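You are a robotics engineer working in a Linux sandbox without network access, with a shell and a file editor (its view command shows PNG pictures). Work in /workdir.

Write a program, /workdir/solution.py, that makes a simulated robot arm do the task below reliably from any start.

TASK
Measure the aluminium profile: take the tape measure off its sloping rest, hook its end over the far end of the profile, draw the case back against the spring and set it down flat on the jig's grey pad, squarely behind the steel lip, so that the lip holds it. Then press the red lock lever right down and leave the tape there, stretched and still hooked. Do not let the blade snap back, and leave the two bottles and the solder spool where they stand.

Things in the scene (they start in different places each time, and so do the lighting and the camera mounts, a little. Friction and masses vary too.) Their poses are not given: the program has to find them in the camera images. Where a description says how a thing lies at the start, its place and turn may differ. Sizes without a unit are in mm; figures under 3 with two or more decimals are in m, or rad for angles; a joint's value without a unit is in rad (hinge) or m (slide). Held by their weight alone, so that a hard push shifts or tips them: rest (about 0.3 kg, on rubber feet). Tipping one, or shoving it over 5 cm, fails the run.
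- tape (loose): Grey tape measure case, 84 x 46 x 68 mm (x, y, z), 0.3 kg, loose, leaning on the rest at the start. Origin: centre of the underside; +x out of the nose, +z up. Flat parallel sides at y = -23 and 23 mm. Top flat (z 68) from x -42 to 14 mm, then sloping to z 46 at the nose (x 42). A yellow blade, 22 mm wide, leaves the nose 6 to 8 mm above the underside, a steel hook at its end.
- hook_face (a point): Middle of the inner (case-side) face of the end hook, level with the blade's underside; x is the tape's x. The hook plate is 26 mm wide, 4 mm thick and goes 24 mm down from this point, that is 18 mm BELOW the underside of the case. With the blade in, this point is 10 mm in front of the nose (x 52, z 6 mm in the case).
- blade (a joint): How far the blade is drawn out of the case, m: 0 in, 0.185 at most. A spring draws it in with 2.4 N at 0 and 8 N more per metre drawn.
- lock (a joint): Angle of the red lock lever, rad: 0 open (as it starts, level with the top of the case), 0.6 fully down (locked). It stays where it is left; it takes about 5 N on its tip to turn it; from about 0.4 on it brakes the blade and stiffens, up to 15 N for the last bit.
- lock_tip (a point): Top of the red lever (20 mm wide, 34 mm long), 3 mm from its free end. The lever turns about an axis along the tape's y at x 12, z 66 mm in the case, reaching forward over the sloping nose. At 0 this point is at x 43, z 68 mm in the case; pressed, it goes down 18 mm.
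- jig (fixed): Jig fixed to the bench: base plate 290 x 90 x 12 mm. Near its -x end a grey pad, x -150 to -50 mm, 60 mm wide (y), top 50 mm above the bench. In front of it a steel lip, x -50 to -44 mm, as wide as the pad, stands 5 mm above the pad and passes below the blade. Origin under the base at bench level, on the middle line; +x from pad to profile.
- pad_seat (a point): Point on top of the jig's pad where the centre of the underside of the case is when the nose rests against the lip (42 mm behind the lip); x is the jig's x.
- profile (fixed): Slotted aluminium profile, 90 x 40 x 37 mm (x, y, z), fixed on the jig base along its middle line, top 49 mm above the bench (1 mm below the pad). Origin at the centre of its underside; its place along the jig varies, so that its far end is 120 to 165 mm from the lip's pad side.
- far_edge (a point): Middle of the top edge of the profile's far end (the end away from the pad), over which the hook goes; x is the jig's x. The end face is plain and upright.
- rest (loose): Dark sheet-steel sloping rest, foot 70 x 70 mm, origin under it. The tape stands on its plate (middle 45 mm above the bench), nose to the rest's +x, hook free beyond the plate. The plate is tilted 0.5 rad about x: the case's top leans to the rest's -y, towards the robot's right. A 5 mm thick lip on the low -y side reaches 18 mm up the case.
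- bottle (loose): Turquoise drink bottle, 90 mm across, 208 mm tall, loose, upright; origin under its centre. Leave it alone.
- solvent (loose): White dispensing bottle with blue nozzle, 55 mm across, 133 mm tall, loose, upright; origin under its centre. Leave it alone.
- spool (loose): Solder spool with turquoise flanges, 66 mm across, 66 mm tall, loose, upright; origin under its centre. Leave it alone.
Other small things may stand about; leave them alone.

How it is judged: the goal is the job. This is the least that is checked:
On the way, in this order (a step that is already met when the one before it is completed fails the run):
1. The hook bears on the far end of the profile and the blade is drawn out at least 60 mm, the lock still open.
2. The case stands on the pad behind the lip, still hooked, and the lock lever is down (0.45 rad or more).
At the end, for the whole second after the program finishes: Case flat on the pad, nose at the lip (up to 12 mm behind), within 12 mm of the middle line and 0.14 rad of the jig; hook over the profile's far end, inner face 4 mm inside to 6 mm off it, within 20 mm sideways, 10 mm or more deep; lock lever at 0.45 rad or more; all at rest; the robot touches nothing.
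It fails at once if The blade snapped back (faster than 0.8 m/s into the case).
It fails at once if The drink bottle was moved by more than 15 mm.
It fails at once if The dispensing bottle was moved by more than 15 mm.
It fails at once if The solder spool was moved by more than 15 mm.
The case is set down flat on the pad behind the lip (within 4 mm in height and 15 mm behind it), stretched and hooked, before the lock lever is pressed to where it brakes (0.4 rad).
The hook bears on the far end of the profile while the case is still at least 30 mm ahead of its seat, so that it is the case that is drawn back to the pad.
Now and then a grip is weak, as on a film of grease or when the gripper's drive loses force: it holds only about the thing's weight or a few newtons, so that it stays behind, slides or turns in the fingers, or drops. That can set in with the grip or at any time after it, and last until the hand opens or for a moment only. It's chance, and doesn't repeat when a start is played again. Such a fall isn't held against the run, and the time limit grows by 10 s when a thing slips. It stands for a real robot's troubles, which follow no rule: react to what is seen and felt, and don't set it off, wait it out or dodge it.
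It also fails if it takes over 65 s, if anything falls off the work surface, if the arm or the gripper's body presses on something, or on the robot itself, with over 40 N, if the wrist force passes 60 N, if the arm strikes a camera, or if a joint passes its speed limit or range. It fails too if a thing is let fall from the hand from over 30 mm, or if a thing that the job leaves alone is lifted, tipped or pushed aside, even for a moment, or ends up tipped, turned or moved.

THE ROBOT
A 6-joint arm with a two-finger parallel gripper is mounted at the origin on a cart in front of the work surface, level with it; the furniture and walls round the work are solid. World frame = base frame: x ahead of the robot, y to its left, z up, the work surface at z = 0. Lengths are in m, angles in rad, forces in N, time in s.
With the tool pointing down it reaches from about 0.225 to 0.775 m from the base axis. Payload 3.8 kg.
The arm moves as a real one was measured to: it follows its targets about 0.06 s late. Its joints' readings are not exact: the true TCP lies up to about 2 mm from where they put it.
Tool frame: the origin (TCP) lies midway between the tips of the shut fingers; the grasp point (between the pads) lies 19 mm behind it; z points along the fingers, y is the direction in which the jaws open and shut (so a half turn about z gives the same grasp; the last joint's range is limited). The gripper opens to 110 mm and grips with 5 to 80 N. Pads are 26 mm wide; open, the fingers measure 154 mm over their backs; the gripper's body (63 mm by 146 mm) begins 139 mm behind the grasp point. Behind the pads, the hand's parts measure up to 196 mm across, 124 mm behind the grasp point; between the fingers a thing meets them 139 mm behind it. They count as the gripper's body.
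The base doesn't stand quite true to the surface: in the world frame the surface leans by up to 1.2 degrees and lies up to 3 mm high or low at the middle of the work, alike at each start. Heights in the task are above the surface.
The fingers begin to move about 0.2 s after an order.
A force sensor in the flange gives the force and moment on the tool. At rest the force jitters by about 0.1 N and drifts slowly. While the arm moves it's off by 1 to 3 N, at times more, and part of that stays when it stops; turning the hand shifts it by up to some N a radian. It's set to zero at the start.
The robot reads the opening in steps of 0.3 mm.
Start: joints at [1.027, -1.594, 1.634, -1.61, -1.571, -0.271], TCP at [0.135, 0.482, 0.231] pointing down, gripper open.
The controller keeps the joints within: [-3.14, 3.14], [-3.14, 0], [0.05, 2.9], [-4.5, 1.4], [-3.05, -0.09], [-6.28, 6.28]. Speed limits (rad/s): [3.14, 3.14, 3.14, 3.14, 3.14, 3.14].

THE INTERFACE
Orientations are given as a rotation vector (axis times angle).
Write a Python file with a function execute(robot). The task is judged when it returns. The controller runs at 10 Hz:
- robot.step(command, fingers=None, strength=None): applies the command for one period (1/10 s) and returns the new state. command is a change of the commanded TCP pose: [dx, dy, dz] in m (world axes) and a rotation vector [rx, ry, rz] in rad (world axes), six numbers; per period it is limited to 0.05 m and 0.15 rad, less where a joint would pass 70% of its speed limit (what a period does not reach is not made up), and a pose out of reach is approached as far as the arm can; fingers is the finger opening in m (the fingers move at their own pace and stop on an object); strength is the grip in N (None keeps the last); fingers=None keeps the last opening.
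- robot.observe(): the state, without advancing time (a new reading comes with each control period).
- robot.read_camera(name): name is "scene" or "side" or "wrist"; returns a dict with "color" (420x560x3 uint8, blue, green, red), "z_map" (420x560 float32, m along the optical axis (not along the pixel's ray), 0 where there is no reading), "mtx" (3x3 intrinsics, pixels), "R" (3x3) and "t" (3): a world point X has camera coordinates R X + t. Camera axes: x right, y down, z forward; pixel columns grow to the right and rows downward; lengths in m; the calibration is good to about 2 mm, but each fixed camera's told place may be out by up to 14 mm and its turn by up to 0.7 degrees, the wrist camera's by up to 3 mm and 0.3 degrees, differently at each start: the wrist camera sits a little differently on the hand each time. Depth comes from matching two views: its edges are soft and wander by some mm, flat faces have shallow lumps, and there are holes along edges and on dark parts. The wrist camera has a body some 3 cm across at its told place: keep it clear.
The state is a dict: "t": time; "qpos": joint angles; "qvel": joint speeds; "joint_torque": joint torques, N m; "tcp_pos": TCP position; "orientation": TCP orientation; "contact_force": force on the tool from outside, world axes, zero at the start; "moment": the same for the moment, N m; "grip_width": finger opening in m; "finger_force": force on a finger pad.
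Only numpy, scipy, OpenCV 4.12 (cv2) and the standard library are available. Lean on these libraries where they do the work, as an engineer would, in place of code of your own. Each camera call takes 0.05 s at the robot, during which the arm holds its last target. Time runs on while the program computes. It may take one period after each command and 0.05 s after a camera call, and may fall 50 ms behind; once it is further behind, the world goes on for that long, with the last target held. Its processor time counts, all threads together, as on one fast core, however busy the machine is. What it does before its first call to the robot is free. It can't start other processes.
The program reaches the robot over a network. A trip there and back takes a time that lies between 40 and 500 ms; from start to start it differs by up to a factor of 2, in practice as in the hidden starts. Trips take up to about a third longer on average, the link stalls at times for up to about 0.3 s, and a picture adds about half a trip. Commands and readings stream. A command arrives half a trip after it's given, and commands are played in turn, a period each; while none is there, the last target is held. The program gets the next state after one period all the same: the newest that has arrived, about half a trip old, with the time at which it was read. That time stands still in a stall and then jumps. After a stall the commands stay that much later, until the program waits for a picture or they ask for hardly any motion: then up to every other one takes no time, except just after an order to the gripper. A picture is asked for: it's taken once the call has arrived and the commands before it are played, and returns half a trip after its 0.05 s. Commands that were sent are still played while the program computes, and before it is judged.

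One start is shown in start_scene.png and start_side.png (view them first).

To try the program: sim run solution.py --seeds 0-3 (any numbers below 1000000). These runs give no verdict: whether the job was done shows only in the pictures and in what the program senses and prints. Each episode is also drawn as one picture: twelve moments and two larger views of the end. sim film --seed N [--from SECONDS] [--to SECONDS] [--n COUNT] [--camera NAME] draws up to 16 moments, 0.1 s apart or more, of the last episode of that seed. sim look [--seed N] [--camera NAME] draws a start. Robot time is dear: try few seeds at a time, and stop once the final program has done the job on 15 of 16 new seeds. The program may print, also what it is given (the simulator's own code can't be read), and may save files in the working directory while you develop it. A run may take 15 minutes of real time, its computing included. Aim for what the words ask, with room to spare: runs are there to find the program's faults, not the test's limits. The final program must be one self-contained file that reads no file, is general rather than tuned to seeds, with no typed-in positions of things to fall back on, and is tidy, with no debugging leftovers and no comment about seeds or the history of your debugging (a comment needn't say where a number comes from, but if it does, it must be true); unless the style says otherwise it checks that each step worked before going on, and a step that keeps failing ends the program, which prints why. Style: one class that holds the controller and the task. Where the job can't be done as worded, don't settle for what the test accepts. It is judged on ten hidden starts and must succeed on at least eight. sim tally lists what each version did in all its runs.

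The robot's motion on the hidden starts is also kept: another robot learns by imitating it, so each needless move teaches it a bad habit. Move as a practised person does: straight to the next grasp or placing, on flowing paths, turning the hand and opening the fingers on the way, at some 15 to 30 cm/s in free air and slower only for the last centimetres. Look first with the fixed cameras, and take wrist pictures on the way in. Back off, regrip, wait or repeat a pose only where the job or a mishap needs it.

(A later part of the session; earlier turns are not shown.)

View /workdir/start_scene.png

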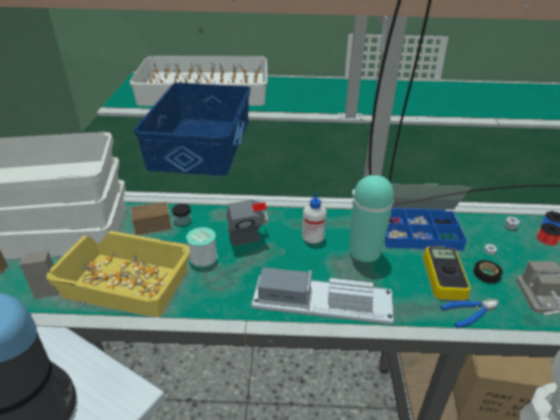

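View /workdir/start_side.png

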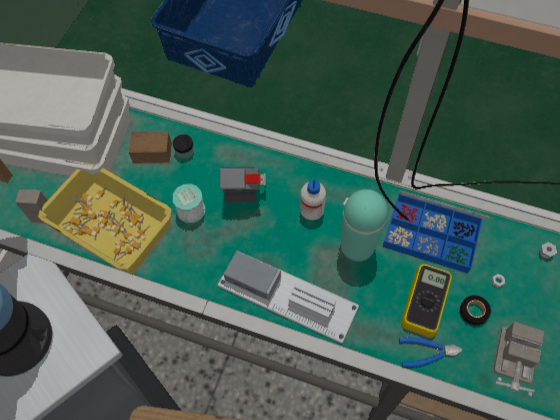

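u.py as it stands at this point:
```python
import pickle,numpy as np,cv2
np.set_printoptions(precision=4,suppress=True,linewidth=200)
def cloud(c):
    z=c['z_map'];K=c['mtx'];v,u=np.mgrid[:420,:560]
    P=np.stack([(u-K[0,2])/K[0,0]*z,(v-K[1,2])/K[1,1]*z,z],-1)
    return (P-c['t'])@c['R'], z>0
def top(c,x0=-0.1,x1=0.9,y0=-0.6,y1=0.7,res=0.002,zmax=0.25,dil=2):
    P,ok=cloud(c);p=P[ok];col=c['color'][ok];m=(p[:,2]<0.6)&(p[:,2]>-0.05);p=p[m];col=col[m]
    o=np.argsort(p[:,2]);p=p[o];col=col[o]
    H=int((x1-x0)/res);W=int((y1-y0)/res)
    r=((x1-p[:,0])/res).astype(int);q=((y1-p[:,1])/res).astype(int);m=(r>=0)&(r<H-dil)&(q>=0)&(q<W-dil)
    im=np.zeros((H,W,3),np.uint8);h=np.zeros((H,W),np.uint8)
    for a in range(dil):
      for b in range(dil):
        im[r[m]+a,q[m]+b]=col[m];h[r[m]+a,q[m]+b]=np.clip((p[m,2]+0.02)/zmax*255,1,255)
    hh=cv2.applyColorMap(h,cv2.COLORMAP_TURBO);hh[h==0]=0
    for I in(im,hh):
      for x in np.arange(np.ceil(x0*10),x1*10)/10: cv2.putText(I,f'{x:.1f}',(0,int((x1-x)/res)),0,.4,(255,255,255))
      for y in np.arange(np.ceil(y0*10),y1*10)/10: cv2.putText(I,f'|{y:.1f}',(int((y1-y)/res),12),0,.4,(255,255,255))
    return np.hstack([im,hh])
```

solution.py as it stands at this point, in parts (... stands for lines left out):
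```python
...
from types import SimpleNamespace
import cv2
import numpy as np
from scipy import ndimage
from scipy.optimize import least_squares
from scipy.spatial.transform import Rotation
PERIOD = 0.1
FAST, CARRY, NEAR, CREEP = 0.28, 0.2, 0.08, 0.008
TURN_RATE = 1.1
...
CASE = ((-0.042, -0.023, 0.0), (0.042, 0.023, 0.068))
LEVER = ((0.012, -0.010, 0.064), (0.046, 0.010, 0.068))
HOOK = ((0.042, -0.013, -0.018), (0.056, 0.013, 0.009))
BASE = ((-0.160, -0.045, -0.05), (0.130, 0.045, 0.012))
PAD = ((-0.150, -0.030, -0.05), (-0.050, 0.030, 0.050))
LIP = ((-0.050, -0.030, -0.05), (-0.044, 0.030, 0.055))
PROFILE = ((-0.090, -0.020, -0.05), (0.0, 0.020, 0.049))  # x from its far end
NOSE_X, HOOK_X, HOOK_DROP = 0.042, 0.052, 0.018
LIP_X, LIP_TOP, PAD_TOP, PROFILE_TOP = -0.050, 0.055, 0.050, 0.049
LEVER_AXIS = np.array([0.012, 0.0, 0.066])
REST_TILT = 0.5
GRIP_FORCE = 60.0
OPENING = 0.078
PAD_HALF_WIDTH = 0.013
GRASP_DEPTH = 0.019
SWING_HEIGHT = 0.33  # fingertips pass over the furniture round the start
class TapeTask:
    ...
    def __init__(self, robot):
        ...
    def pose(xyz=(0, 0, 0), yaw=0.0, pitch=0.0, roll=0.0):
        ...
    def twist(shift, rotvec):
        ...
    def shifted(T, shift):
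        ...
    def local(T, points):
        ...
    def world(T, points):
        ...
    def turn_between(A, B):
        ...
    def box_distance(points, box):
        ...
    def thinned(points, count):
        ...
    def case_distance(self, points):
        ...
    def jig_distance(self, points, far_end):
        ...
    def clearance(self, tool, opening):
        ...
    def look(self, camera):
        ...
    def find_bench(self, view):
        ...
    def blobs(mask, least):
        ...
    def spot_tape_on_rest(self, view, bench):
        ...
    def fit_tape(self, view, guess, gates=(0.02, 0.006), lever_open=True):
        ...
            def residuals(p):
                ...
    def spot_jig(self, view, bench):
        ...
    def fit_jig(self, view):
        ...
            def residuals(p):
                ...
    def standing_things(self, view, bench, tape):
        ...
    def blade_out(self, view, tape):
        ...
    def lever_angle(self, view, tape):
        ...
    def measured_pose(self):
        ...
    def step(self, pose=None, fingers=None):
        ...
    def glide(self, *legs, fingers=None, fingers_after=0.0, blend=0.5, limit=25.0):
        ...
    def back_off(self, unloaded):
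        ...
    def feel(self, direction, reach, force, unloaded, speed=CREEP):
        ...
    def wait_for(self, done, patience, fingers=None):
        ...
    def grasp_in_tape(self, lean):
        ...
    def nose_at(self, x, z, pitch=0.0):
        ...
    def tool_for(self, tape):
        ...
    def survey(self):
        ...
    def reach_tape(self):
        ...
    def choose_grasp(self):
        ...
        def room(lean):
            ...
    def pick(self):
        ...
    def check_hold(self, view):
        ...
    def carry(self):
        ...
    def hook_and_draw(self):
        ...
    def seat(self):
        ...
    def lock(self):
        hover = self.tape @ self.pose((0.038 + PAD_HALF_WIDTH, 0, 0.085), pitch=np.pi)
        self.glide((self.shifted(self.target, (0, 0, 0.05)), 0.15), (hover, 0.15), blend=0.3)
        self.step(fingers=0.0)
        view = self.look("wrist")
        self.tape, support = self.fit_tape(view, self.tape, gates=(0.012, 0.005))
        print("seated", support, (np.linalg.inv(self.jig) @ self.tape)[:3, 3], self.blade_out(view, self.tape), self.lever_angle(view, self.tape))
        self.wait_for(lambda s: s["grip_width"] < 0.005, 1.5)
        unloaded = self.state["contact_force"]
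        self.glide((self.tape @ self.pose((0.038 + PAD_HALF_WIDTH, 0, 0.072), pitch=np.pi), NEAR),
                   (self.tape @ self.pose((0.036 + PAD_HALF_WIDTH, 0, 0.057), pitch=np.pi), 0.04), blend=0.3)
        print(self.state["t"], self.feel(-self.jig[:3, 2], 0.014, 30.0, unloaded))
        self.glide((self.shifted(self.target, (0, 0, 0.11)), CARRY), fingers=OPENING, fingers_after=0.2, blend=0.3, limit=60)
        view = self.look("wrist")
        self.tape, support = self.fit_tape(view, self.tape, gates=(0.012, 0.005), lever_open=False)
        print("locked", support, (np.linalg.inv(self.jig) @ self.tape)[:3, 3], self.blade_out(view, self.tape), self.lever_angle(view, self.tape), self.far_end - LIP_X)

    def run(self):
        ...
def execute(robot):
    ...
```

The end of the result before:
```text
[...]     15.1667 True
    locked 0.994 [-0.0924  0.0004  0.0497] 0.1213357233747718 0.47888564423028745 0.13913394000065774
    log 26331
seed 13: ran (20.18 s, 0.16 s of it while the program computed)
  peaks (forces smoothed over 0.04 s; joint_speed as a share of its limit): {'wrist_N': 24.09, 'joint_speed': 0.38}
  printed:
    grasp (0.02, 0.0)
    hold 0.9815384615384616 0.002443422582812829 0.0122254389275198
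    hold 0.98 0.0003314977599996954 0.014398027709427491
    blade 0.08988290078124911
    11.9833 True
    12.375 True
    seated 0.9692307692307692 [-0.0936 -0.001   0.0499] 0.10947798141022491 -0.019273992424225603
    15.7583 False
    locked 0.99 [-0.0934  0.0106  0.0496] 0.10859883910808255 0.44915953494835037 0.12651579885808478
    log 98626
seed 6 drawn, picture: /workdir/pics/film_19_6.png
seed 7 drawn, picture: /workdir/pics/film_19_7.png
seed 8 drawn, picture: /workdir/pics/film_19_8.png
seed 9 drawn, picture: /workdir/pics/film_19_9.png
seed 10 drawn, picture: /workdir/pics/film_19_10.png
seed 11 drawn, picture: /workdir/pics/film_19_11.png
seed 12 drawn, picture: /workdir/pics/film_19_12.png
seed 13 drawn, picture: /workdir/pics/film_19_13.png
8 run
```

```bash
cd /workdir; cat > pr.py <<'E'
from u import *
import sys,solution as S
T=S.TapeTask
for tag in sys.argv[1:]:
    st,pics=pickle.load(open(f'data/r{tag}.pkl','rb'))
    pics=[p for p in pics if p['name']=='wrist']
    k=pics[3]['k'];tape=pics[4]['task']['tape'];f0=st[k+1]['contact_force'];print(tag)
    for s in st[k:pics[4]['k']-5]:
        print(f"{s['t']:.2f}",(T.local(tape,s['tcp_pos'])*1000).round(1),(T.local(tape,s['tgt'])*1000).round(1),((s['contact_force']-f0)@tape[:3,:3]).round(1),(s['moment']@tape[:3,:3]).round(2),round(s['grip_width']*1000,1))
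I=[]
for tag in sys.argv[1:]:
    st,pics=pickle.load(open(f'data/r{tag}.pkl','rb'));pics=[p for p in pics if p['name']=='wrist']
    I.append(np.hstack([cv2.resize(p['color'][130:370,170:410],None,fx=2,fy=2) for p in pics[3:5]]))
cv2.imwrite('pics/a.png',np.vstack(I))
E
python3 pr.py 98626 94907 81508; sim film --seed 13 --from 15 --to 18.5 --n 12 --camera wrist
```

View /workdir/pics/a.png

```text
98626
14.66 [50.1  0.6 85.7] [50.1  0.6 85.7] [-0.1 -0.  -0. ] [-0.03 -0.03  0.12] 39.0
14.75 [50.1  0.6 85.7] [50.1  0.6 85.7] [0. 0. 0.] [-0.02 -0.03  0.14] 8.3
14.86 [50.1  0.6 85.7] [50.1  0.6 85.7] [ 0.  -0.  -0.1] [-0.03 -0.03  0.13] 0.8
14.95 [50.1  0.6 85.7] [50.1  0.6 85.7] [-0.  -0.   0.2] [-0.03 -0.02  0.13] 0.5
15.05 [50.2  0.6 85.3] [50.1  0.6 85.1] [ 0.1 -0.2  0.7] [-0.04 -0.01  0.12] 0.5
15.16 [50.4  0.5 81.9] [50.4  0.4 81.1] [-0.2 -0.5  1.7] [-0.05 -0.03  0.12] 0.5
15.26 [50.7  0.2 75.9] [50.7  0.1 74.4] [ 0.8 -0.3  0.7] [-0.03 -0.08  0.11] 0.5
15.35 [50.6  0.  70.5] [50.6  0.  69. ] [ 0.5 -0.6  1.5] [-0.01 -0.08  0.12] 0.5
15.45 [50.2  0.  66.1] [50.1 -0.  64.9] [ 0.8 -0.6  4.8] [-0.1  -0.09  0.13] 0.5
15.56 [50.   0.2 62.2] [49.5 -0.  61. ] [ 1.8 -1.3  5.3] [-0.16 -0.36  0.11] 0.5
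15.65 [49.6  0.2 59.3] [49.1 -0.  58. ] [ 2.3 -0.9  4.8] [-0.11 -0.45  0.12] 0.5
15.76 [49.4  0.1 57.6] [49. -0. 57.] [ 1.9 -0.3  4.6] [-0.09 -0.43  0.14] 0.5
15.86 [49.4  0.1 57.4] [49. -0. 57.] [ 1.7 -0.3  5. ] [-0.12 -0.41  0.12] 0.5
15.95 [49.4  0.2 56.8] [49.   0.  56.2] [ 1.3 -0.8  5.7] [-0.13 -0.31  0.13] 0.5
16.06 [49.4  0.2 56.1] [49.   0.  55.4] [ 0.7 -1.   8.8] [-0.29 -0.01  0.11] 0.5
16.15 [49.4  0.3 55.5] [49.   0.  54.6] [ 0.2 -1.3 11.6] [-0.44  0.24  0.13] 0.5
16.26 [49.5  0.4 54.9] [49.   0.  53.8] [-0.8 -2.2 14.5] [-0.59  0.5   0.12] 0.5
16.36 [49.6  0.5 54.3] [49.  0. 53.] [-0.9 -2.5 17.2] [-0.74  0.53  0.11] 0.5
16.46 [49.7  0.6 53.7] [49.   0.  52.2] [-1.2 -2.7 20. ] [-0.88  0.57  0.12] 0.5
16.56 [49.8  0.6 53.1] [49.   0.  51.4] [-0.9 -3.2 22.8] [-1.03  0.52  0.13] 0.5
16.65 [50.   0.7 52.6] [49.   0.  50.6] [-0.8 -3.4 25.5] [-1.16  0.47  0.14] 0.5
16.76 [50.   0.2 51.5] [49.   0.  49.8] [ 1.9 -8.2 20.9] [-2.82 -0.2   0.09] 0.5
16.85 [49.2 -0.  49.6] [49.  0. 49.] [ 0.8 -0.6  1.4] [-0.09 -0.16  0.12] 0.5
16.95 [49.1  0.  48.5] [49.   0.  48.2] [ 1.3 -0.1  1.9] [-0.09 -0.13  0.13] 0.5
17.05 [49.1  0.  47.7] [49.   0.  47.4] [ 1.  -0.3  2.2] [-0.14 -0.1   0.12] 0.5
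17.15 [49.1  0.  47. ] [49.   0.  46.6] [ 0.8 -0.9  2.9] [-0.23 -0.1   0.13] 0.5
17.26 [49.2  0.  46.2] [49.   0.  45.8] [ 0.5 -1.4  4.7] [-0.38 -0.06  0.12] 0.5
17.36 [49.2  0.  45.5] [49.  0. 45.] [ 0.2 -2.   6.5] [-0.55  0.02  0.13] 0.5
17.45 [49.3  0.1 44.8] [49.   0.  44.2] [ 0.1 -2.9  8.4] [-0.75  0.09  0.13] 0.5
17.56 [49.4  0.1 44.1] [49.   0.  43.4] [ 0.2 -3.1 11.2] [-0.89  0.22  0.14] 0.5
17.65 [49.5  0.2 43.6] [49.   0.  42.6] [-0.3 -3.7 13. ] [-1.06  0.32  0.13] 0.5
17.75 [49.3  0.1 44.3] [49.   0.  44.1] [ 0.7 -3.4  7.9] [-0.98  0.12  0.13] 0.5
17.86 [48.9 -0.2 47.2] [48.9  0.1 54.1] [ 1.2 -1.7 -0.7] [-0.29 -0.19  0.12] 0.5
17.96 [48.6 -0.1 59.4] [48.6  0.3 72.6] [ 0.8 -1.  -0.8] [-0.04 -0.01  0.11] 0.5
94907
14.44 [50.3 -0.2 84.7] [50.3 -0.2 84.7] [ 0.1  0.  -0.2] [-0.03 -0.04  0.  ] 45.1
14.54 [50.3 -0.2 84.7] [50.3 -0.2 84.7] [0. 0. 0.] [-0.02 -0.05  0.  ] 9.9
14.63 [50.3 -0.2 84.7] [50.3 -0.2 84.7] [0.  0.2 0. ] [-0.03 -0.04 -0.  ] 1.3
14.73 [50.3 -0.2 84.7] [50.3 -0.2 84.7] [0.2 0.  0.3] [-0.04 -0.05 -0.  ] 0.5
14.83 [50.3 -0.2 84.2] [50.3 -0.2 84.1] [-0.1 -0.  -0.3] [-0.03 -0.04 -0.01] 0.5
14.94 [50.6 -0.1 83. ] [50.6 -0.2 80.1] [0.2 0.1 0.9] [-0.02 -0.06 -0.  ] 0.5
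15.04 [50.7 -0.1 78.2] [50.8 -0.  73.6] [ 0.5 -0.2  1.4] [-0.02 -0.05  0.01] 0.5
15.14 [50.6 -0.  72. ] [50.5 -0.  68.5] [0.3 0.3 0.4] [-0.03 -0.05  0.01] 0.5
15.24 [50.3 -0.  67.2] [50.  -0.  64.4] [ 0.4 -0.   0.4] [-0.02 -0.05 -0.  ] 0.5
15.34 [50.1  0.1 63.5] [49.5 -0.  60.5] [ 0.5 -0.6  5.3] [-0.18 -0.22  0.  ] 0.5
15.44 [49.8  0.1 60.2] [49.1 -0.  57.8] [ 1.8 -0.3  5.2] [-0.13 -0.52  0.  ] 0.5
15.53 [49.5  0.1 58.1] [49. -0. 57.] [ 1.6 -0.   4.7] [-0.06 -0.55  0.  ] 0.5
15.63 [49.4  0.1 57.4] [49. -0. 57.] [1.7 0.  4.9] [-0.07 -0.5   0.  ] 0.5
15.74 [49.5  0.1 57.2] [49.   0.  56.2] [ 1.5 -0.1  5. ] [-0.12 -0.37 -0.  ] 0.5
15.83 [49.4  0.1 56.5] [49.   0.  55.4] [ 1.3 -0.2  5.4] [-0.11 -0.25  0.01] 0.5
15.93 [49.3  0.1 55.7] [49.   0.  54.6] [0.7 0.  5.3] [-0.11 -0.07  0.  ] 0.5
16.04 [49.3  0.2 54.9] [49.   0.  53.8] [-0.5 -0.8  8.9] [-0.27  0.38  0.01] 0.5
16.13 [49.4  0.2 54.4] [49.  0. 53.] [-1.2 -1.3 12.4] [-0.46  0.66  0.  ] 0.5
16.24 [49.6  0.3 53.9] [49.   0.  52.2] [-1.3 -1.9 16.4] [-0.62  0.72  0.01] 0.5
16.34 [49.8  0.4 53.4] [49.   0.  51.4] [-1.2 -2.2 19.7] [-0.74  0.65  0.01] 0.5
16.44 [50.1  0.5 52.9] [49.   0.  50.6] [-1.1 -2.6 23.3] [-0.85  0.53  0.  ] 0.5
16.53 [50.3  0.5 52.5] [49.   0.  49.8] [-0.9 -2.9 26.3] [-0.96  0.44  0.  ] 0.5
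16.64 [50.6  0.6 52. ] [49.  0. 49.] [-0.8 -3.1 29.7] [-1.07  0.29  0.01] 0.5
16.74 [50.9  0.7 51.5] [49.   0.  48.2] [-0.1 -3.3 33.4] [-1.19  0.13  0.  ] 0.5
16.83 [51.1  0.8 51.1] [49.   0.1 47.4] [ 0.6 -3.9 36.2] [-1.25 -0.06 -0.01] 0.5
16.94 [51.1  0.7 51.7] [49.   0.  51.5] [ 1.7 -2.4 26.8] [-0.88 -0.49 -0.  ] 0.5
17.04 [50.1  0.4 53.6] [49.  0. 53.] [ 0.1 -0.9 12.2] [-0.36  0.06 -0.  ] 0.5
17.14 [48.9  0.  56.4] [48.9  0.1 63. ] [-0.2  0.2 -1.6] [-0.06  0.01  0.01] 0.5
17.24 [48.5 -0.1 68.3] [48.7  0.2 81.5] [ 0.3 -0.3 -0.3] [-0.02 -0.01  0.  ] 0.5
81508
15.24 [50.7 -0.5 84.9] [50.7 -0.5 84.9] [-0.  -0.1 -0. ] [-0.1  -0.18 -0.17] 42.2
15.34 [50.7 -0.5 84.9] [50.7 -0.5 84.9] [0. 0. 0.] [-0.1  -0.19 -0.15] 8.3
15.44 [50.7 -0.5 84.9] [50.7 -0.5 84.9] [-0.2 -0.1 -0.1] [-0.1  -0.19 -0.17] 1.1
15.54 [50.7 -0.5 84.8] [50.7 -0.5 84.9] [-0.  -0.1  0.2] [-0.11 -0.18 -0.17] 0.5
15.64 [50.8 -0.4 84.1] [50.8 -0.5 84.3] [-0.3 -0.3  1.1] [-0.12 -0.18 -0.17] 0.5
15.74 [50.9 -0.3 80.5] [50.8 -0.3 80.3] [-0.2  0.1  1. ] [-0.12 -0.16 -0.15] 0.5
15.84 [50.9 -0.1 74.6] [50.8 -0.1 73.7] [ 0.8  0.1 -0.3] [-0.07 -0.2  -0.18] 0.5
15.94 [50.5 -0.  69.1] [50.5 -0.  68.5] [ 0.3 -0.8  0.3] [-0.07 -0.19 -0.18] 0.5
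16.04 [50.  -0.  64.9] [50.   0.  64.5] [ 0.4 -0.9  4.4] [-0.15 -0.22 -0.2 ] 0.5
16.14 [49.9  0.1 61.4] [49.5  0.  60.6] [ 1.6 -1.2  5.2] [-0.3  -0.6  -0.19] 0.5
16.24 [49.6  0.1 58.6] [49.1 -0.  57.8] [ 2.1 -0.9  4.8] [-0.21 -0.71 -0.17] 0.5
16.34 [49.4  0.1 57.5] [49. -0. 57.] [ 2.1 -0.8  4.6] [-0.2  -0.66 -0.19] 0.5
16.44 [49.4  0.1 57.3] [49. -0. 57.] [ 1.7 -0.8  5.3] [-0.23 -0.62 -0.19] 0.5
16.54 [49.4  0.1 56.7] [49.   0.  56.2] [ 1.4 -0.7  5. ] [-0.24 -0.47 -0.18] 0.5
16.64 [49.3  0.1 55.9] [49.   0.  55.4] [ 1.2 -0.4  5.1] [-0.24 -0.32 -0.18] 0.5
16.74 [49.3  0.2 55.1] [49.   0.  54.6] [ 0.9 -0.5  5.3] [-0.23 -0.16 -0.18] 0.5
16.83 [49.2  0.2 54.4] [49.   0.  53.8] [-0.7 -1.1  8.2] [-0.36  0.25 -0.2 ] 0.5
16.94 [49.3  0.3 53.7] [49.  0. 53.] [-1.1 -1.4 11.4] [-0.49  0.4  -0.17] 0.5
17.04 [49.4  0.4 53.1] [49.   0.  52.2] [-1.1 -1.9 13.8] [-0.59  0.46 -0.17] 0.5
17.05 [49.4  0.4 53. ] [49.   0.  51.4] [-1.2 -1.8 14.2] [-0.6   0.46 -0.16] 0.5
17.24 [49.6  0.5 52.5] [49.   0.  50.6] [-1.6 -2.  16.7] [-0.72  0.47 -0.17] 0.5
17.34 [49.7  0.5 52.2] [49.   0.  49.8] [-1.7 -2.2 18. ] [-0.77  0.44 -0.15] 0.5
17.44 [49.8  0.6 51.6] [49.   0.1 49. ] [-1.4 -2.2 20.8] [-0.85  0.37 -0.17] 0.5
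17.54 [50.   0.7 51. ] [48.9  0.1 48.2] [-0.9 -2.6 23.3] [-0.94  0.29 -0.17] 0.5
17.64 [50.2  0.8 50.4] [48.9  0.1 47.4] [-0.9 -3.2 25.8] [-1.03  0.19 -0.16] 0.5
17.74 [50.4  0.9 49.8] [48.9  0.1 46.6] [-0.3 -3.5 28.6] [-1.11  0.06 -0.16] 0.5
17.84 [50.6  0.9 49.2] [48.9  0.1 45.8] [ 0.1 -3.6 30.9] [-1.17 -0.09 -0.17] 0.5
17.94 [50.8  1.  48.6] [48.9  0.1 45. ] [ 0.6 -3.8 33.3] [-1.24 -0.23 -0.16] 0.5
18.04 [51.   1.1 48.1] [49.   0.  49.2] [ 1.2 -4.1 37.1] [-1.4  -0.4  -0.17] 0.5
18.13 [51.   1.  49.2] [48.9  0.1 50.7] [ 2.8 -2.6 26.5] [-0.94 -0.91 -0.19] 0.5
18.24 [50.2  0.6 51.4] [48.8  0.2 60.7] [ 1.5 -1.5 14.4] [-0.49 -0.6  -0.18] 0.5
18.34 [49.   0.1 55.7] [48.7  0.3 79.2] [ 0.7 -1.3 -1.8] [-0.15 -0.13 -0.2 ] 0.5
picture: /workdir/pics/part_1_13.png
```

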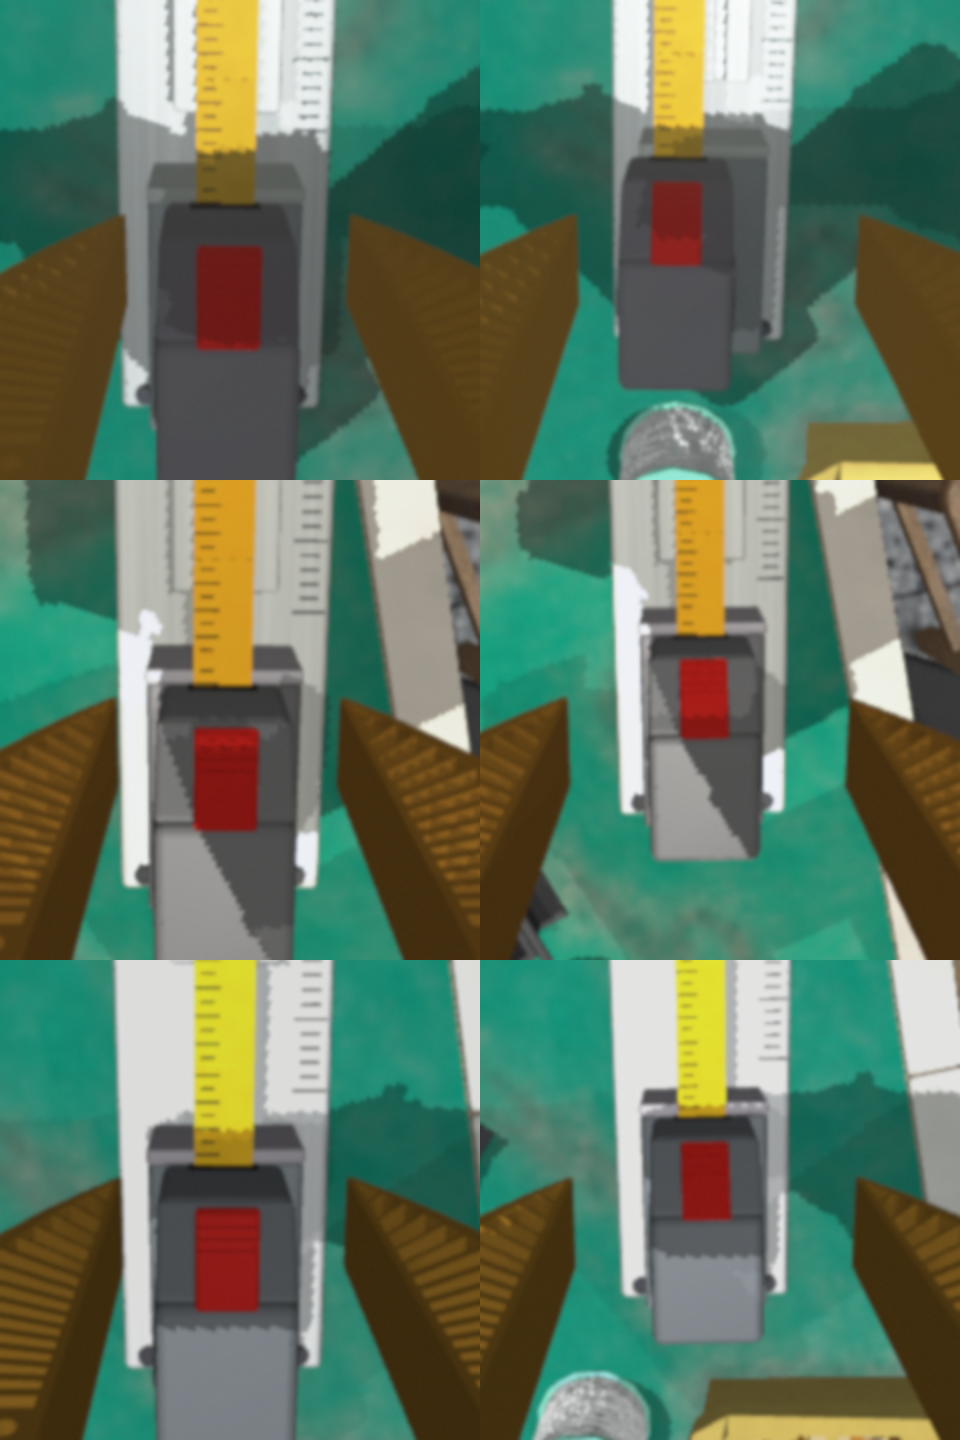

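View /workdir/pics/part_1_13.png

```bash
cd /workdir; sim film --seed 13 --from 16.3 --to 17.2 --n 4 --camera scene; sim film --seed 13 --from 16.6 --to 16.9 --n 4 --camera wrist
```

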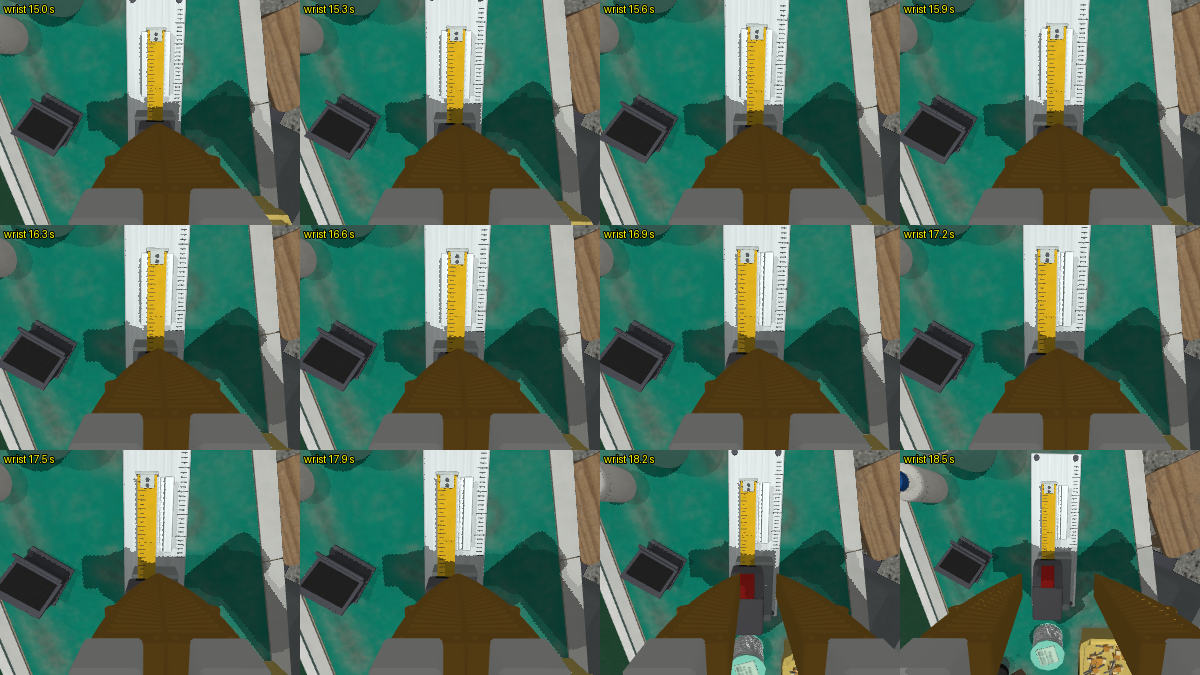

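```text
picture: /workdir/pics/part_2_13.png
picture: /workdir/pics/part_3_13.png
```

```bash
cd /workdir; cat > lv.py <<'E'
from u import *
import sys,solution as S
T=S.TapeTask
class Fake:
    def observe(s): return s.cur['s']
    def read_camera(s,n): return s.cur
def load(tag,i):
    st,pics=pickle.load(open(f'data/r{tag}.pkl','rb'));w=[p for p in pics if p['name']=='wrist']
    r=Fake();r.cur=w[i];t=T(r);vars(t).update(w[i]['task']);return t,t.look('wrist'),w[i],pics
if __name__=='__main__':
  for tag in sys.argv[1:]:
    for i in (3,4):
        t,v,c,pics=load(tag,i);tape,_=t.fit_tape(v,t.tape,(.012,.005),i==3)
        P,ok=cloud(c);p=T.local(tape,P[ok])*1000
        print(tag,i,round(t.lever_angle(v,tape),3))
        for nm,m in(('mid',abs(p[:,1])<5),('side',(abs(p[:,1])>15)&(abs(p[:,1])<19))):
            print('  ',nm,np.array([np.median(p[m&(abs(p[:,0]-x)<1)&(p[:,2]>40),2]) for x in range(4,44,3)]).round(1))
    # fingertip in tool frame
    t,v,c,pics=load(tag,3);P,ok=cloud(c);q=T.local(v.tool,P)*1000;h=cv2.cvtColor(c['color'],cv2.COLOR_BGR2HSV)
    m=(h[...,0]>10)&(h[...,0]<24)&(h[...,1]>140);m[:225]=0;m[:,:200]=0;m[:,380:]=0;m&=ok&(q[...,2]<2)
    K=c['mtx'];E=t.mount
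    for side in(-1,1):
        vv,uu=np.nonzero(m&(q[...,1]*side>10));j=vv.argmin();r=E[:3,:3]@np.linalg.inv(K)@[uu[j],vv[j],1];print('  tip',(E[:3,3]-r*E[2,3]/r[2])*1000,q[vv[j]+6,uu[j]])
E
python3 lv.py 98626 94907 81508 26331 95466 2>&1 | grep -v -i -e warn -e return -e ret
```

```text
98626 3 -0.019
   mid [68.1 68.2 68.2 67.6 68.3 68.1 67.9 68.  68.2 68.5 68.4 68.6 68.8 54.5]
   side [67.9 68.1 68.1 66.9 64.6 63.2 60.8 58.7 56.6 54.2 51.5 49.1 47.2 43.2]
98626 4 0.449
   mid [68.3 68.1 68.1 67.6 66.8 65.1 63.4 62.  60.5 59.5 57.5 56.  54.5 47.1]
   side [68.3 68.4 68.1 66.6 65.  63.3 61.2 59.2 56.4 54.3 51.7 49.6 47.6 42.3]
  tip [-11.2753 -33.664    0.    ] [-10.3364 -32.3372  -7.9579]
  tip [-11.2045  31.818    0.    ] [-13.2668  29.968  -17.3126]
94907 3 -0.011
   mid [67.9 67.9 68.1 67.7 67.7 67.8 67.9 68.1 68.2 68.2 68.2 68.5 68.6 51.8]
   side [68.2 67.9 67.9 66.7 64.7 63.4 61.1 58.5 56.3 53.8 51.8 48.9 46.3 41.9]
94907 4 0.462
   mid [68.4 68.5 68.3 67.8 66.8 65.1 63.4 61.5 60.2 58.9 57.3 55.9 54.  45.5]
   side [67.8 68.  67.7 66.4 64.7 62.3 60.7 58.5 56.  53.6 52.  49.3 47.4 42.4]
  tip [-10.1193 -31.4643   0.    ] [-10.5346 -29.4943 -12.0162]
  tip [-10.627   33.5334   0.    ] [-12.2511  31.7356 -15.8304]
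81508 3 -0.012
   mid [68.  68.  68.  67.8 68.  67.9 68.  68.1 68.1 68.1 68.3 68.4 68.6 50.3]
   side [67.9 68.2 68.1 67.1 64.6 63.1 61.  58.7 56.3 53.7 52.  49.5 47.1 43.1]
81508 4 0.542
   mid [68.1 68.4 68.5 67.3 66.7 64.8 63.3 60.6 58.6 57.3 55.6 53.2 50.5 43.1]
   side [67.7 68.  68.4 67.1 65.2 63.8 61.5 58.8 56.1 53.9 52.  50.5 47.8 42.3]
  tip [-10.1054 -33.1457   0.    ] [ -9.7052 -31.551   -9.5097]
  tip [-10.0321  33.5291   0.    ] [-12.256   31.5234 -17.5533]
26331 3 -0.016
   mid [68.  67.9 67.9 67.4 68.  68.1 68.  68.1 68.2 68.3 68.3 68.7 68.2 48.5]
   side [68.3 68.1 68.  67.  64.7 63.5 61.2 58.7 55.9 53.9 51.5 49.3 46.9 42.5]
26331 4 0.479
   mid [68.3 67.9 68.3 67.8 66.7 65.2 63.7 61.8 59.8 58.5 56.7 55.2 53.5 45.8]
   side [68.3 68.4 68.  67.1 65.1 63.7 61.1 59.  55.8 54.1 51.8 49.6 46.9 43. ]
  tip [-11.1424 -31.8351   0.    ] [-10.602  -30.3397  -9.2035]
  tip [-11.6185  33.6479   0.    ] [-11.8022  32.3655 -11.5302]
95466 3 -0.011
   mid [68.  68.1 67.8 67.7 68.3 68.1 68.  68.1 68.1 68.7 68.4 68.4 68.1 55.1]
   side [68.  67.8 68.  66.7 64.8 63.  60.3 57.8 56.4 53.7 51.6 49.3 46.8 42.6]
95466 4 0.534
   mid [68.2 68.5 68.1 67.8 67.  65.3 63.2 60.8 58.9 57.5 55.9 53.6 51.6 43.2]
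   side [68.2 68.3 67.9 66.5 64.8 63.6 61.5 58.8 56.5 54.3 52.1 49.8 47.5 43.6]
  tip [ -8.9437 -34.2622   0.    ] [ -9.0256 -32.3698 -10.8452]
  tip [-8.8664 32.5048  0.    ] [ -9.5091  31.1572 -12.5289]
```

View /workdir/pics/part_3_13.png

View /workdir/pics/part_2_13.png

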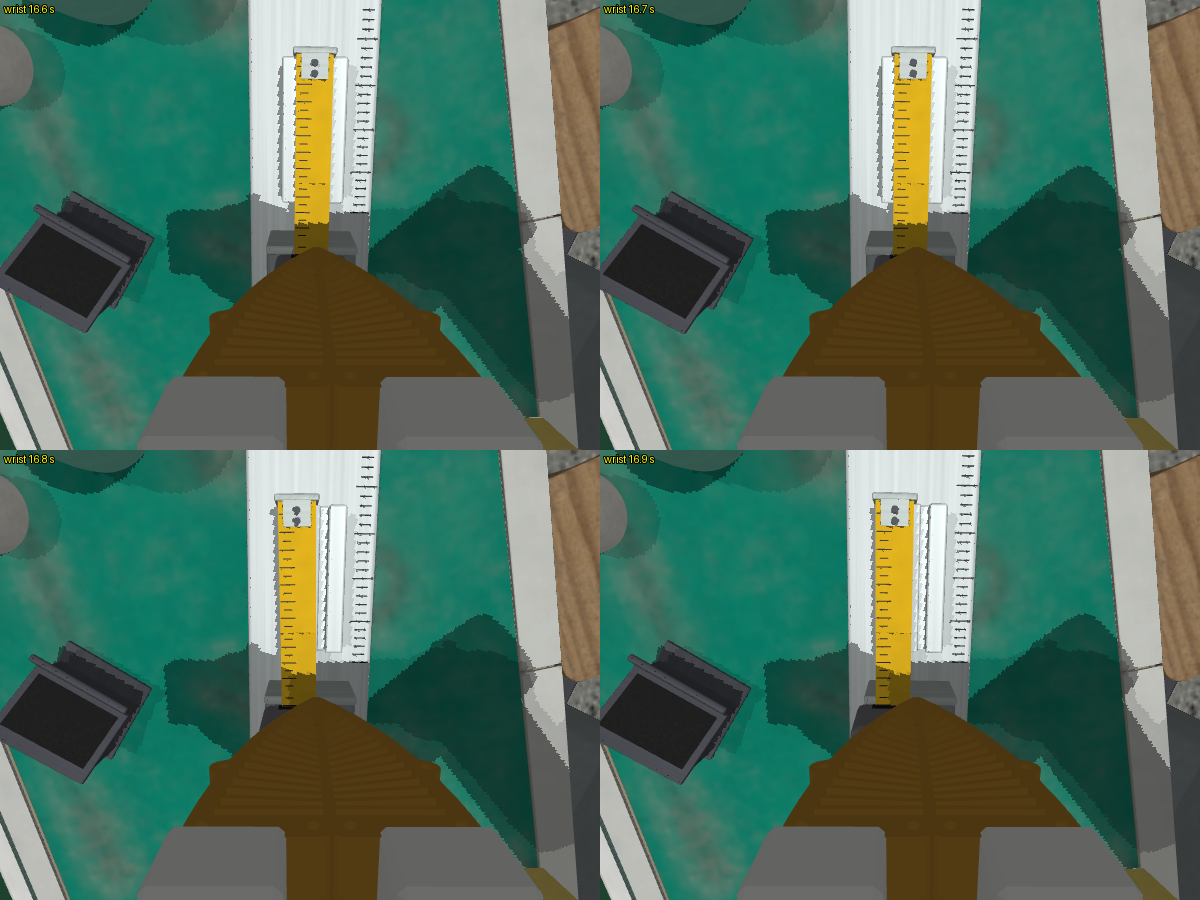

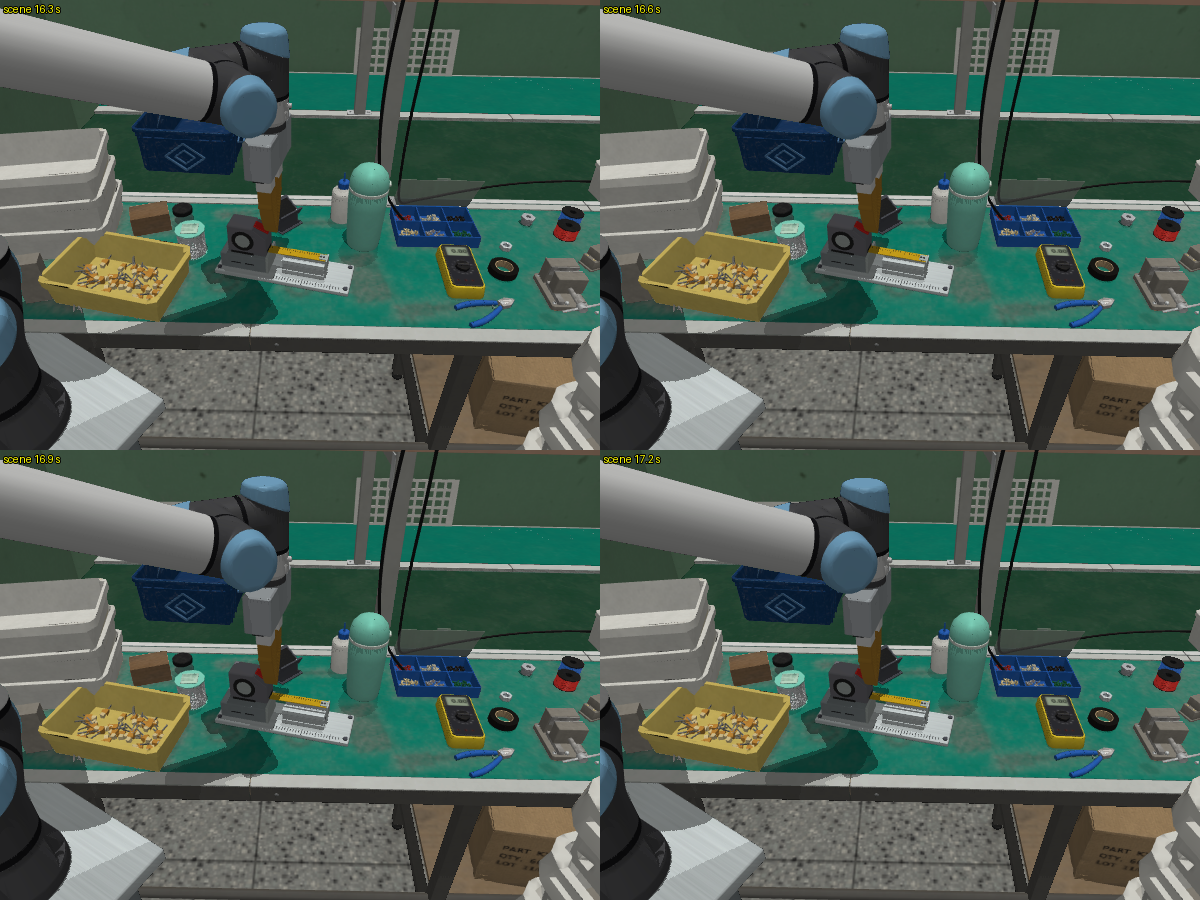

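```bash
cd /workdir; sed -e 's/0.038 + PAD_HALF/0.032 + PAD_HALF/; s/0.036 + PAD_HALF_WIDTH, 0, 0.057/0.031 + PAD_HALF_WIDTH, 0, 0.060/' solution.py | cat - tail.py > dev.py; sim run dev.py --seeds 13 | grep -e locked -e peaks;  sim run dev.py --seeds 8| grep -e locked -e peaks; python3 pr.py 98626 94907
```

```text
  peaks (forces smoothed over 0.04 s; joint_speed as a share of its limit): {'wrist_N': 34.66, 'joint_speed': 0.38}
    locked 0.954 [-0.0937 -0.0003  0.0495] 0.11021737336828843 0.5317407666073053 0.1264134919921982
  peaks (forces smoothed over 0.04 s; joint_speed as a share of its limit): {'wrist_N': 33.28, 'joint_speed': 0.24}
    locked 0.982 [-0.094   0.      0.0495] 0.10973205061143573 0.53668871586144 0.12597185632378588
98626
14.66 [44.3 -0.7 85.4] [44.3 -0.7 85.4] [-0.1 -0.  -0. ] [-0.02 -0.02  0.12] 39.0
14.75 [44.3 -0.7 85.4] [44.3 -0.7 85.4] [0. 0. 0.] [-0.03 -0.03  0.12] 8.3
14.86 [44.3 -0.7 85.4] [44.3 -0.7 85.4] [ 0.  -0.  -0.1] [-0.02 -0.03  0.14] 0.8
14.95 [44.3 -0.7 85.4] [44.3 -0.7 85.4] [-0.1 -0.   0.2] [-0.04 -0.02  0.13] 0.5
15.05 [44.3 -0.7 85. ] [44.3 -0.7 84.8] [ 0.  -0.3  0.7] [-0.06 -0.01  0.12] 0.5
15.16 [44.5 -0.5 81.7] [44.5 -0.5 80.9] [-0.3 -0.6  1.9] [-0.05 -0.04  0.13] 0.5
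15.26 [44.8 -0.2 75.6] [44.8 -0.2 74.2] [ 0.5 -0.2  0.9] [ 0.01 -0.08  0.12] 0.5
15.35 [44.7 -0.1 70.3] [44.7 -0.  68.9] [ 0.3 -0.6  1.6] [ 0.01 -0.07  0.11] 0.5
15.45 [44.6  0.1 66. ] [44.4 -0.  64.8] [ 0.5 -1.1  6.5] [-0.29 -0.07  0.12] 0.5
15.56 [44.5  0.2 62.6] [44.1  0.  61.4] [ 1.2 -1.7  6.5] [-0.28 -0.23  0.12] 0.5
15.65 [44.4  0.2 60.9] [44.  -0.  60.1] [ 1.4 -1.4  6.3] [-0.24 -0.2   0.12] 0.5
15.76 [44.3  0.2 60.4] [44.  0. 60.] [ 1.  -1.   6.5] [-0.25 -0.16  0.14] 0.5
15.86 [44.3  0.2 59.8] [44.   0.  59.2] [ 0.3 -0.9  6.8] [-0.26 -0.04  0.13] 0.5
15.95 [44.3  0.2 59.1] [44.   0.  58.4] [ 0.  -1.3  6.8] [-0.25  0.06  0.12] 0.5
16.06 [44.2  0.2 58.2] [44.   0.  57.6] [-0.  -0.9  7. ] [-0.22  0.17  0.13] 0.5
16.15 [44.2  0.2 57.5] [44.   0.  56.8] [ 0.2 -0.6  7.3] [-0.21  0.19  0.12] 0.5
16.26 [44.2  0.3 56.7] [44.  0. 56.] [-0.6 -1.4  9.4] [-0.31  0.39  0.11] 0.5
16.36 [44.2  0.4 56.1] [44.   0.  55.2] [-2.2 -2.2 14. ] [-0.63  0.92  0.12] 0.5
16.46 [44.3  0.5 55.6] [44.   0.  54.4] [-2.7 -2.7 18.1] [-0.89  1.06  0.13] 0.5
16.56 [44.5  0.6 55.1] [44.   0.  53.6] [-2.5 -3.4 22. ] [-1.1   1.01  0.13] 0.5
16.65 [44.7  0.7 54.6] [44.   0.  52.8] [-2.3 -3.8 25.5] [-1.27  0.91  0.14] 0.5
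16.76 [45.   0.8 54.1] [44.   0.1 52. ] [-1.8 -4.3 29.4] [-1.47  0.8   0.13] 0.5
16.85 [45.2  0.9 53.7] [44.   0.1 51.2] [-1.9 -5.2 32.9] [-1.66  0.72  0.13] 0.5
16.95 [45.5  1.1 53.2] [44.   0.1 50.4] [-1.  -5.1 36.2] [-1.8   0.53  0.13] 0.5
17.05 [45.   0.8 54.7] [44.   0.  53.7] [-1.4 -1.9 16.7] [-0.73  0.55  0.12] 0.5
17.15 [44.2  0.5 55.7] [44.   0.  55.2] [-1.2  0.3  5.1] [0.19 0.52 0.12] 0.5
17.26 [43.7 -0.1 63.1] [43.9  0.1 65.2] [ 0.2 -0.2 -1.3] [ 0.01 -0.04  0.12] 0.5
17.36 [43.6  0.1 79.7] [43.6  0.2 83.7] [ 0.6  0.4 -0.7] [-0.02 -0.03  0.12] 0.5
94907
14.44 [44.7  0.5 84.7] [44.7  0.5 84.7] [ 0.1  0.  -0.2] [-0.03 -0.04  0.  ] 45.1
14.54 [44.7  0.5 84.7] [44.7  0.5 84.7] [0. 0. 0.] [-0.02 -0.05 -0.  ] 9.9
14.63 [44.7  0.5 84.7] [44.7  0.5 84.7] [0.  0.2 0. ] [-0.03 -0.04 -0.01] 1.3
14.73 [44.7  0.5 84.7] [44.7  0.5 84.7] [0.1 0.  0.3] [-0.03 -0.05 -0.  ] 0.5
14.83 [44.7  0.5 84.2] [44.7  0.4 84.1] [-0.1 -0.  -0.3] [-0.03 -0.04 -0.01] 0.5
14.94 [44.9  0.5 83. ] [44.8  0.3 80.1] [0.2 0.2 0.9] [-0.01 -0.06 -0.  ] 0.5
15.04 [44.9  0.3 78.3] [44.9  0.1 73.6] [ 0.5 -0.1  1.3] [-0.02 -0.05  0.  ] 0.5
15.14 [44.8  0.1 72. ] [44.7  0.  68.4] [0.3 0.3 0.3] [-0.04 -0.05  0.01] 0.5
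15.24 [44.5 -0.  67.2] [44.4 -0.  64.4] [0.4 0.  0.4] [-0.03 -0.05 -0.  ] 0.5
15.34 [44.5  0.1 63.7] [44.1  0.  61.2] [ 0.  -0.4  5.7] [-0.14 -0.05 -0.  ] 0.5
15.44 [44.4  0.1 61.3] [44.   0.  60.1] [ 1.  -0.2  5.4] [-0.12 -0.24  0.  ] 0.5
15.53 [44.3  0.1 60.5] [44.  0. 60.] [ 0.8 -0.1  5.2] [-0.11 -0.24  0.01] 0.5
15.63 [44.4  0.1 60.3] [44.   0.  59.2] [ 0.8 -0.1  5.9] [-0.14 -0.19  0.  ] 0.5
15.74 [44.4  0.1 59.4] [44.   0.  58.4] [ 0.8 -0.1  5.5] [-0.14 -0.13 -0.  ] 0.5
15.83 [44.4  0.1 58.7] [44.   0.  57.6] [ 0.8 -0.2  6. ] [-0.14 -0.09  0.01] 0.5
15.93 [44.3  0.1 57.9] [44.   0.  56.8] [0.5 0.  5.9] [-0.13 -0.02  0.  ] 0.5
16.04 [44.3  0.1 57. ] [44.  0. 56.] [ 0.4 -0.4  6.1] [-0.14  0.05  0.  ] 0.5
16.13 [44.3  0.2 56.3] [44.   0.  55.2] [ 0.4 -0.3  5.9] [-0.14  0.11 -0.  ] 0.5
16.24 [44.2  0.2 55.4] [44.   0.  54.4] [ 0.2 -0.5  6.5] [-0.15  0.22  0.01] 0.5
16.34 [44.3  0.2 54.7] [44.   0.  53.6] [-0.8 -0.7  9.2] [-0.25  0.49  0.01] 0.5
16.44 [44.3  0.3 54.1] [44.   0.  52.8] [-1.8 -1.1 12.1] [-0.35  0.78  0.  ] 0.5
16.53 [44.4  0.3 53.6] [44.  0. 52.] [-2.2 -1.2 14.3] [-0.43  0.91  0.01] 0.5
16.64 [44.5  0.4 52.9] [44.   0.  51.2] [-2.8 -1.4 17. ] [-0.52  1.02  0.01] 0.5
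16.74 [44.6  0.5 52.3] [44.   0.  50.4] [-2.9 -1.5 20. ] [-0.63  1.11  0.01] 0.5
16.83 [44.8  0.5 51.8] [44.   0.  49.6] [-2.8 -2.1 22.3] [-0.71  1.13  0.  ] 0.5
16.94 [45.   0.6 51.2] [44.   0.  48.8] [-2.9 -2.2 25.2] [-0.81  1.11  0.01] 0.5
17.04 [45.2  0.7 50.7] [44.  0. 48.] [-2.9 -2.6 28.3] [-0.89  1.06  0.01] 0.5
17.14 [45.4  0.7 50.1] [44.   0.  47.2] [-2.9 -2.6 30.9] [-0.99  1.    0.02] 0.5
17.24 [45.6  0.8 49.6] [44.   0.  46.4] [-2.3 -3.1 33.8] [-1.05  0.88  0.01] 0.5
17.34 [45.5  0.7 50.1] [44.   0.  50.1] [-1.1 -2.  25.7] [-0.74  0.44  0.01] 0.5
17.43 [44.9  0.5 52. ] [44.   0.  51.6] [-1.  -0.5 13.5] [-0.3   0.46  0.  ] 0.5
17.53 [44.   0.2 54.6] [43.8  0.1 61.6] [-0.6  0.  -1.1] [ 0.05  0.25 -0.01] 0.5
17.60 [43.6 -0.  60.7] [43.6  0.2 80.1] [ 0.5 -0.8 -2.8] [-0.03 -0.02  0.  ] 0.5
```

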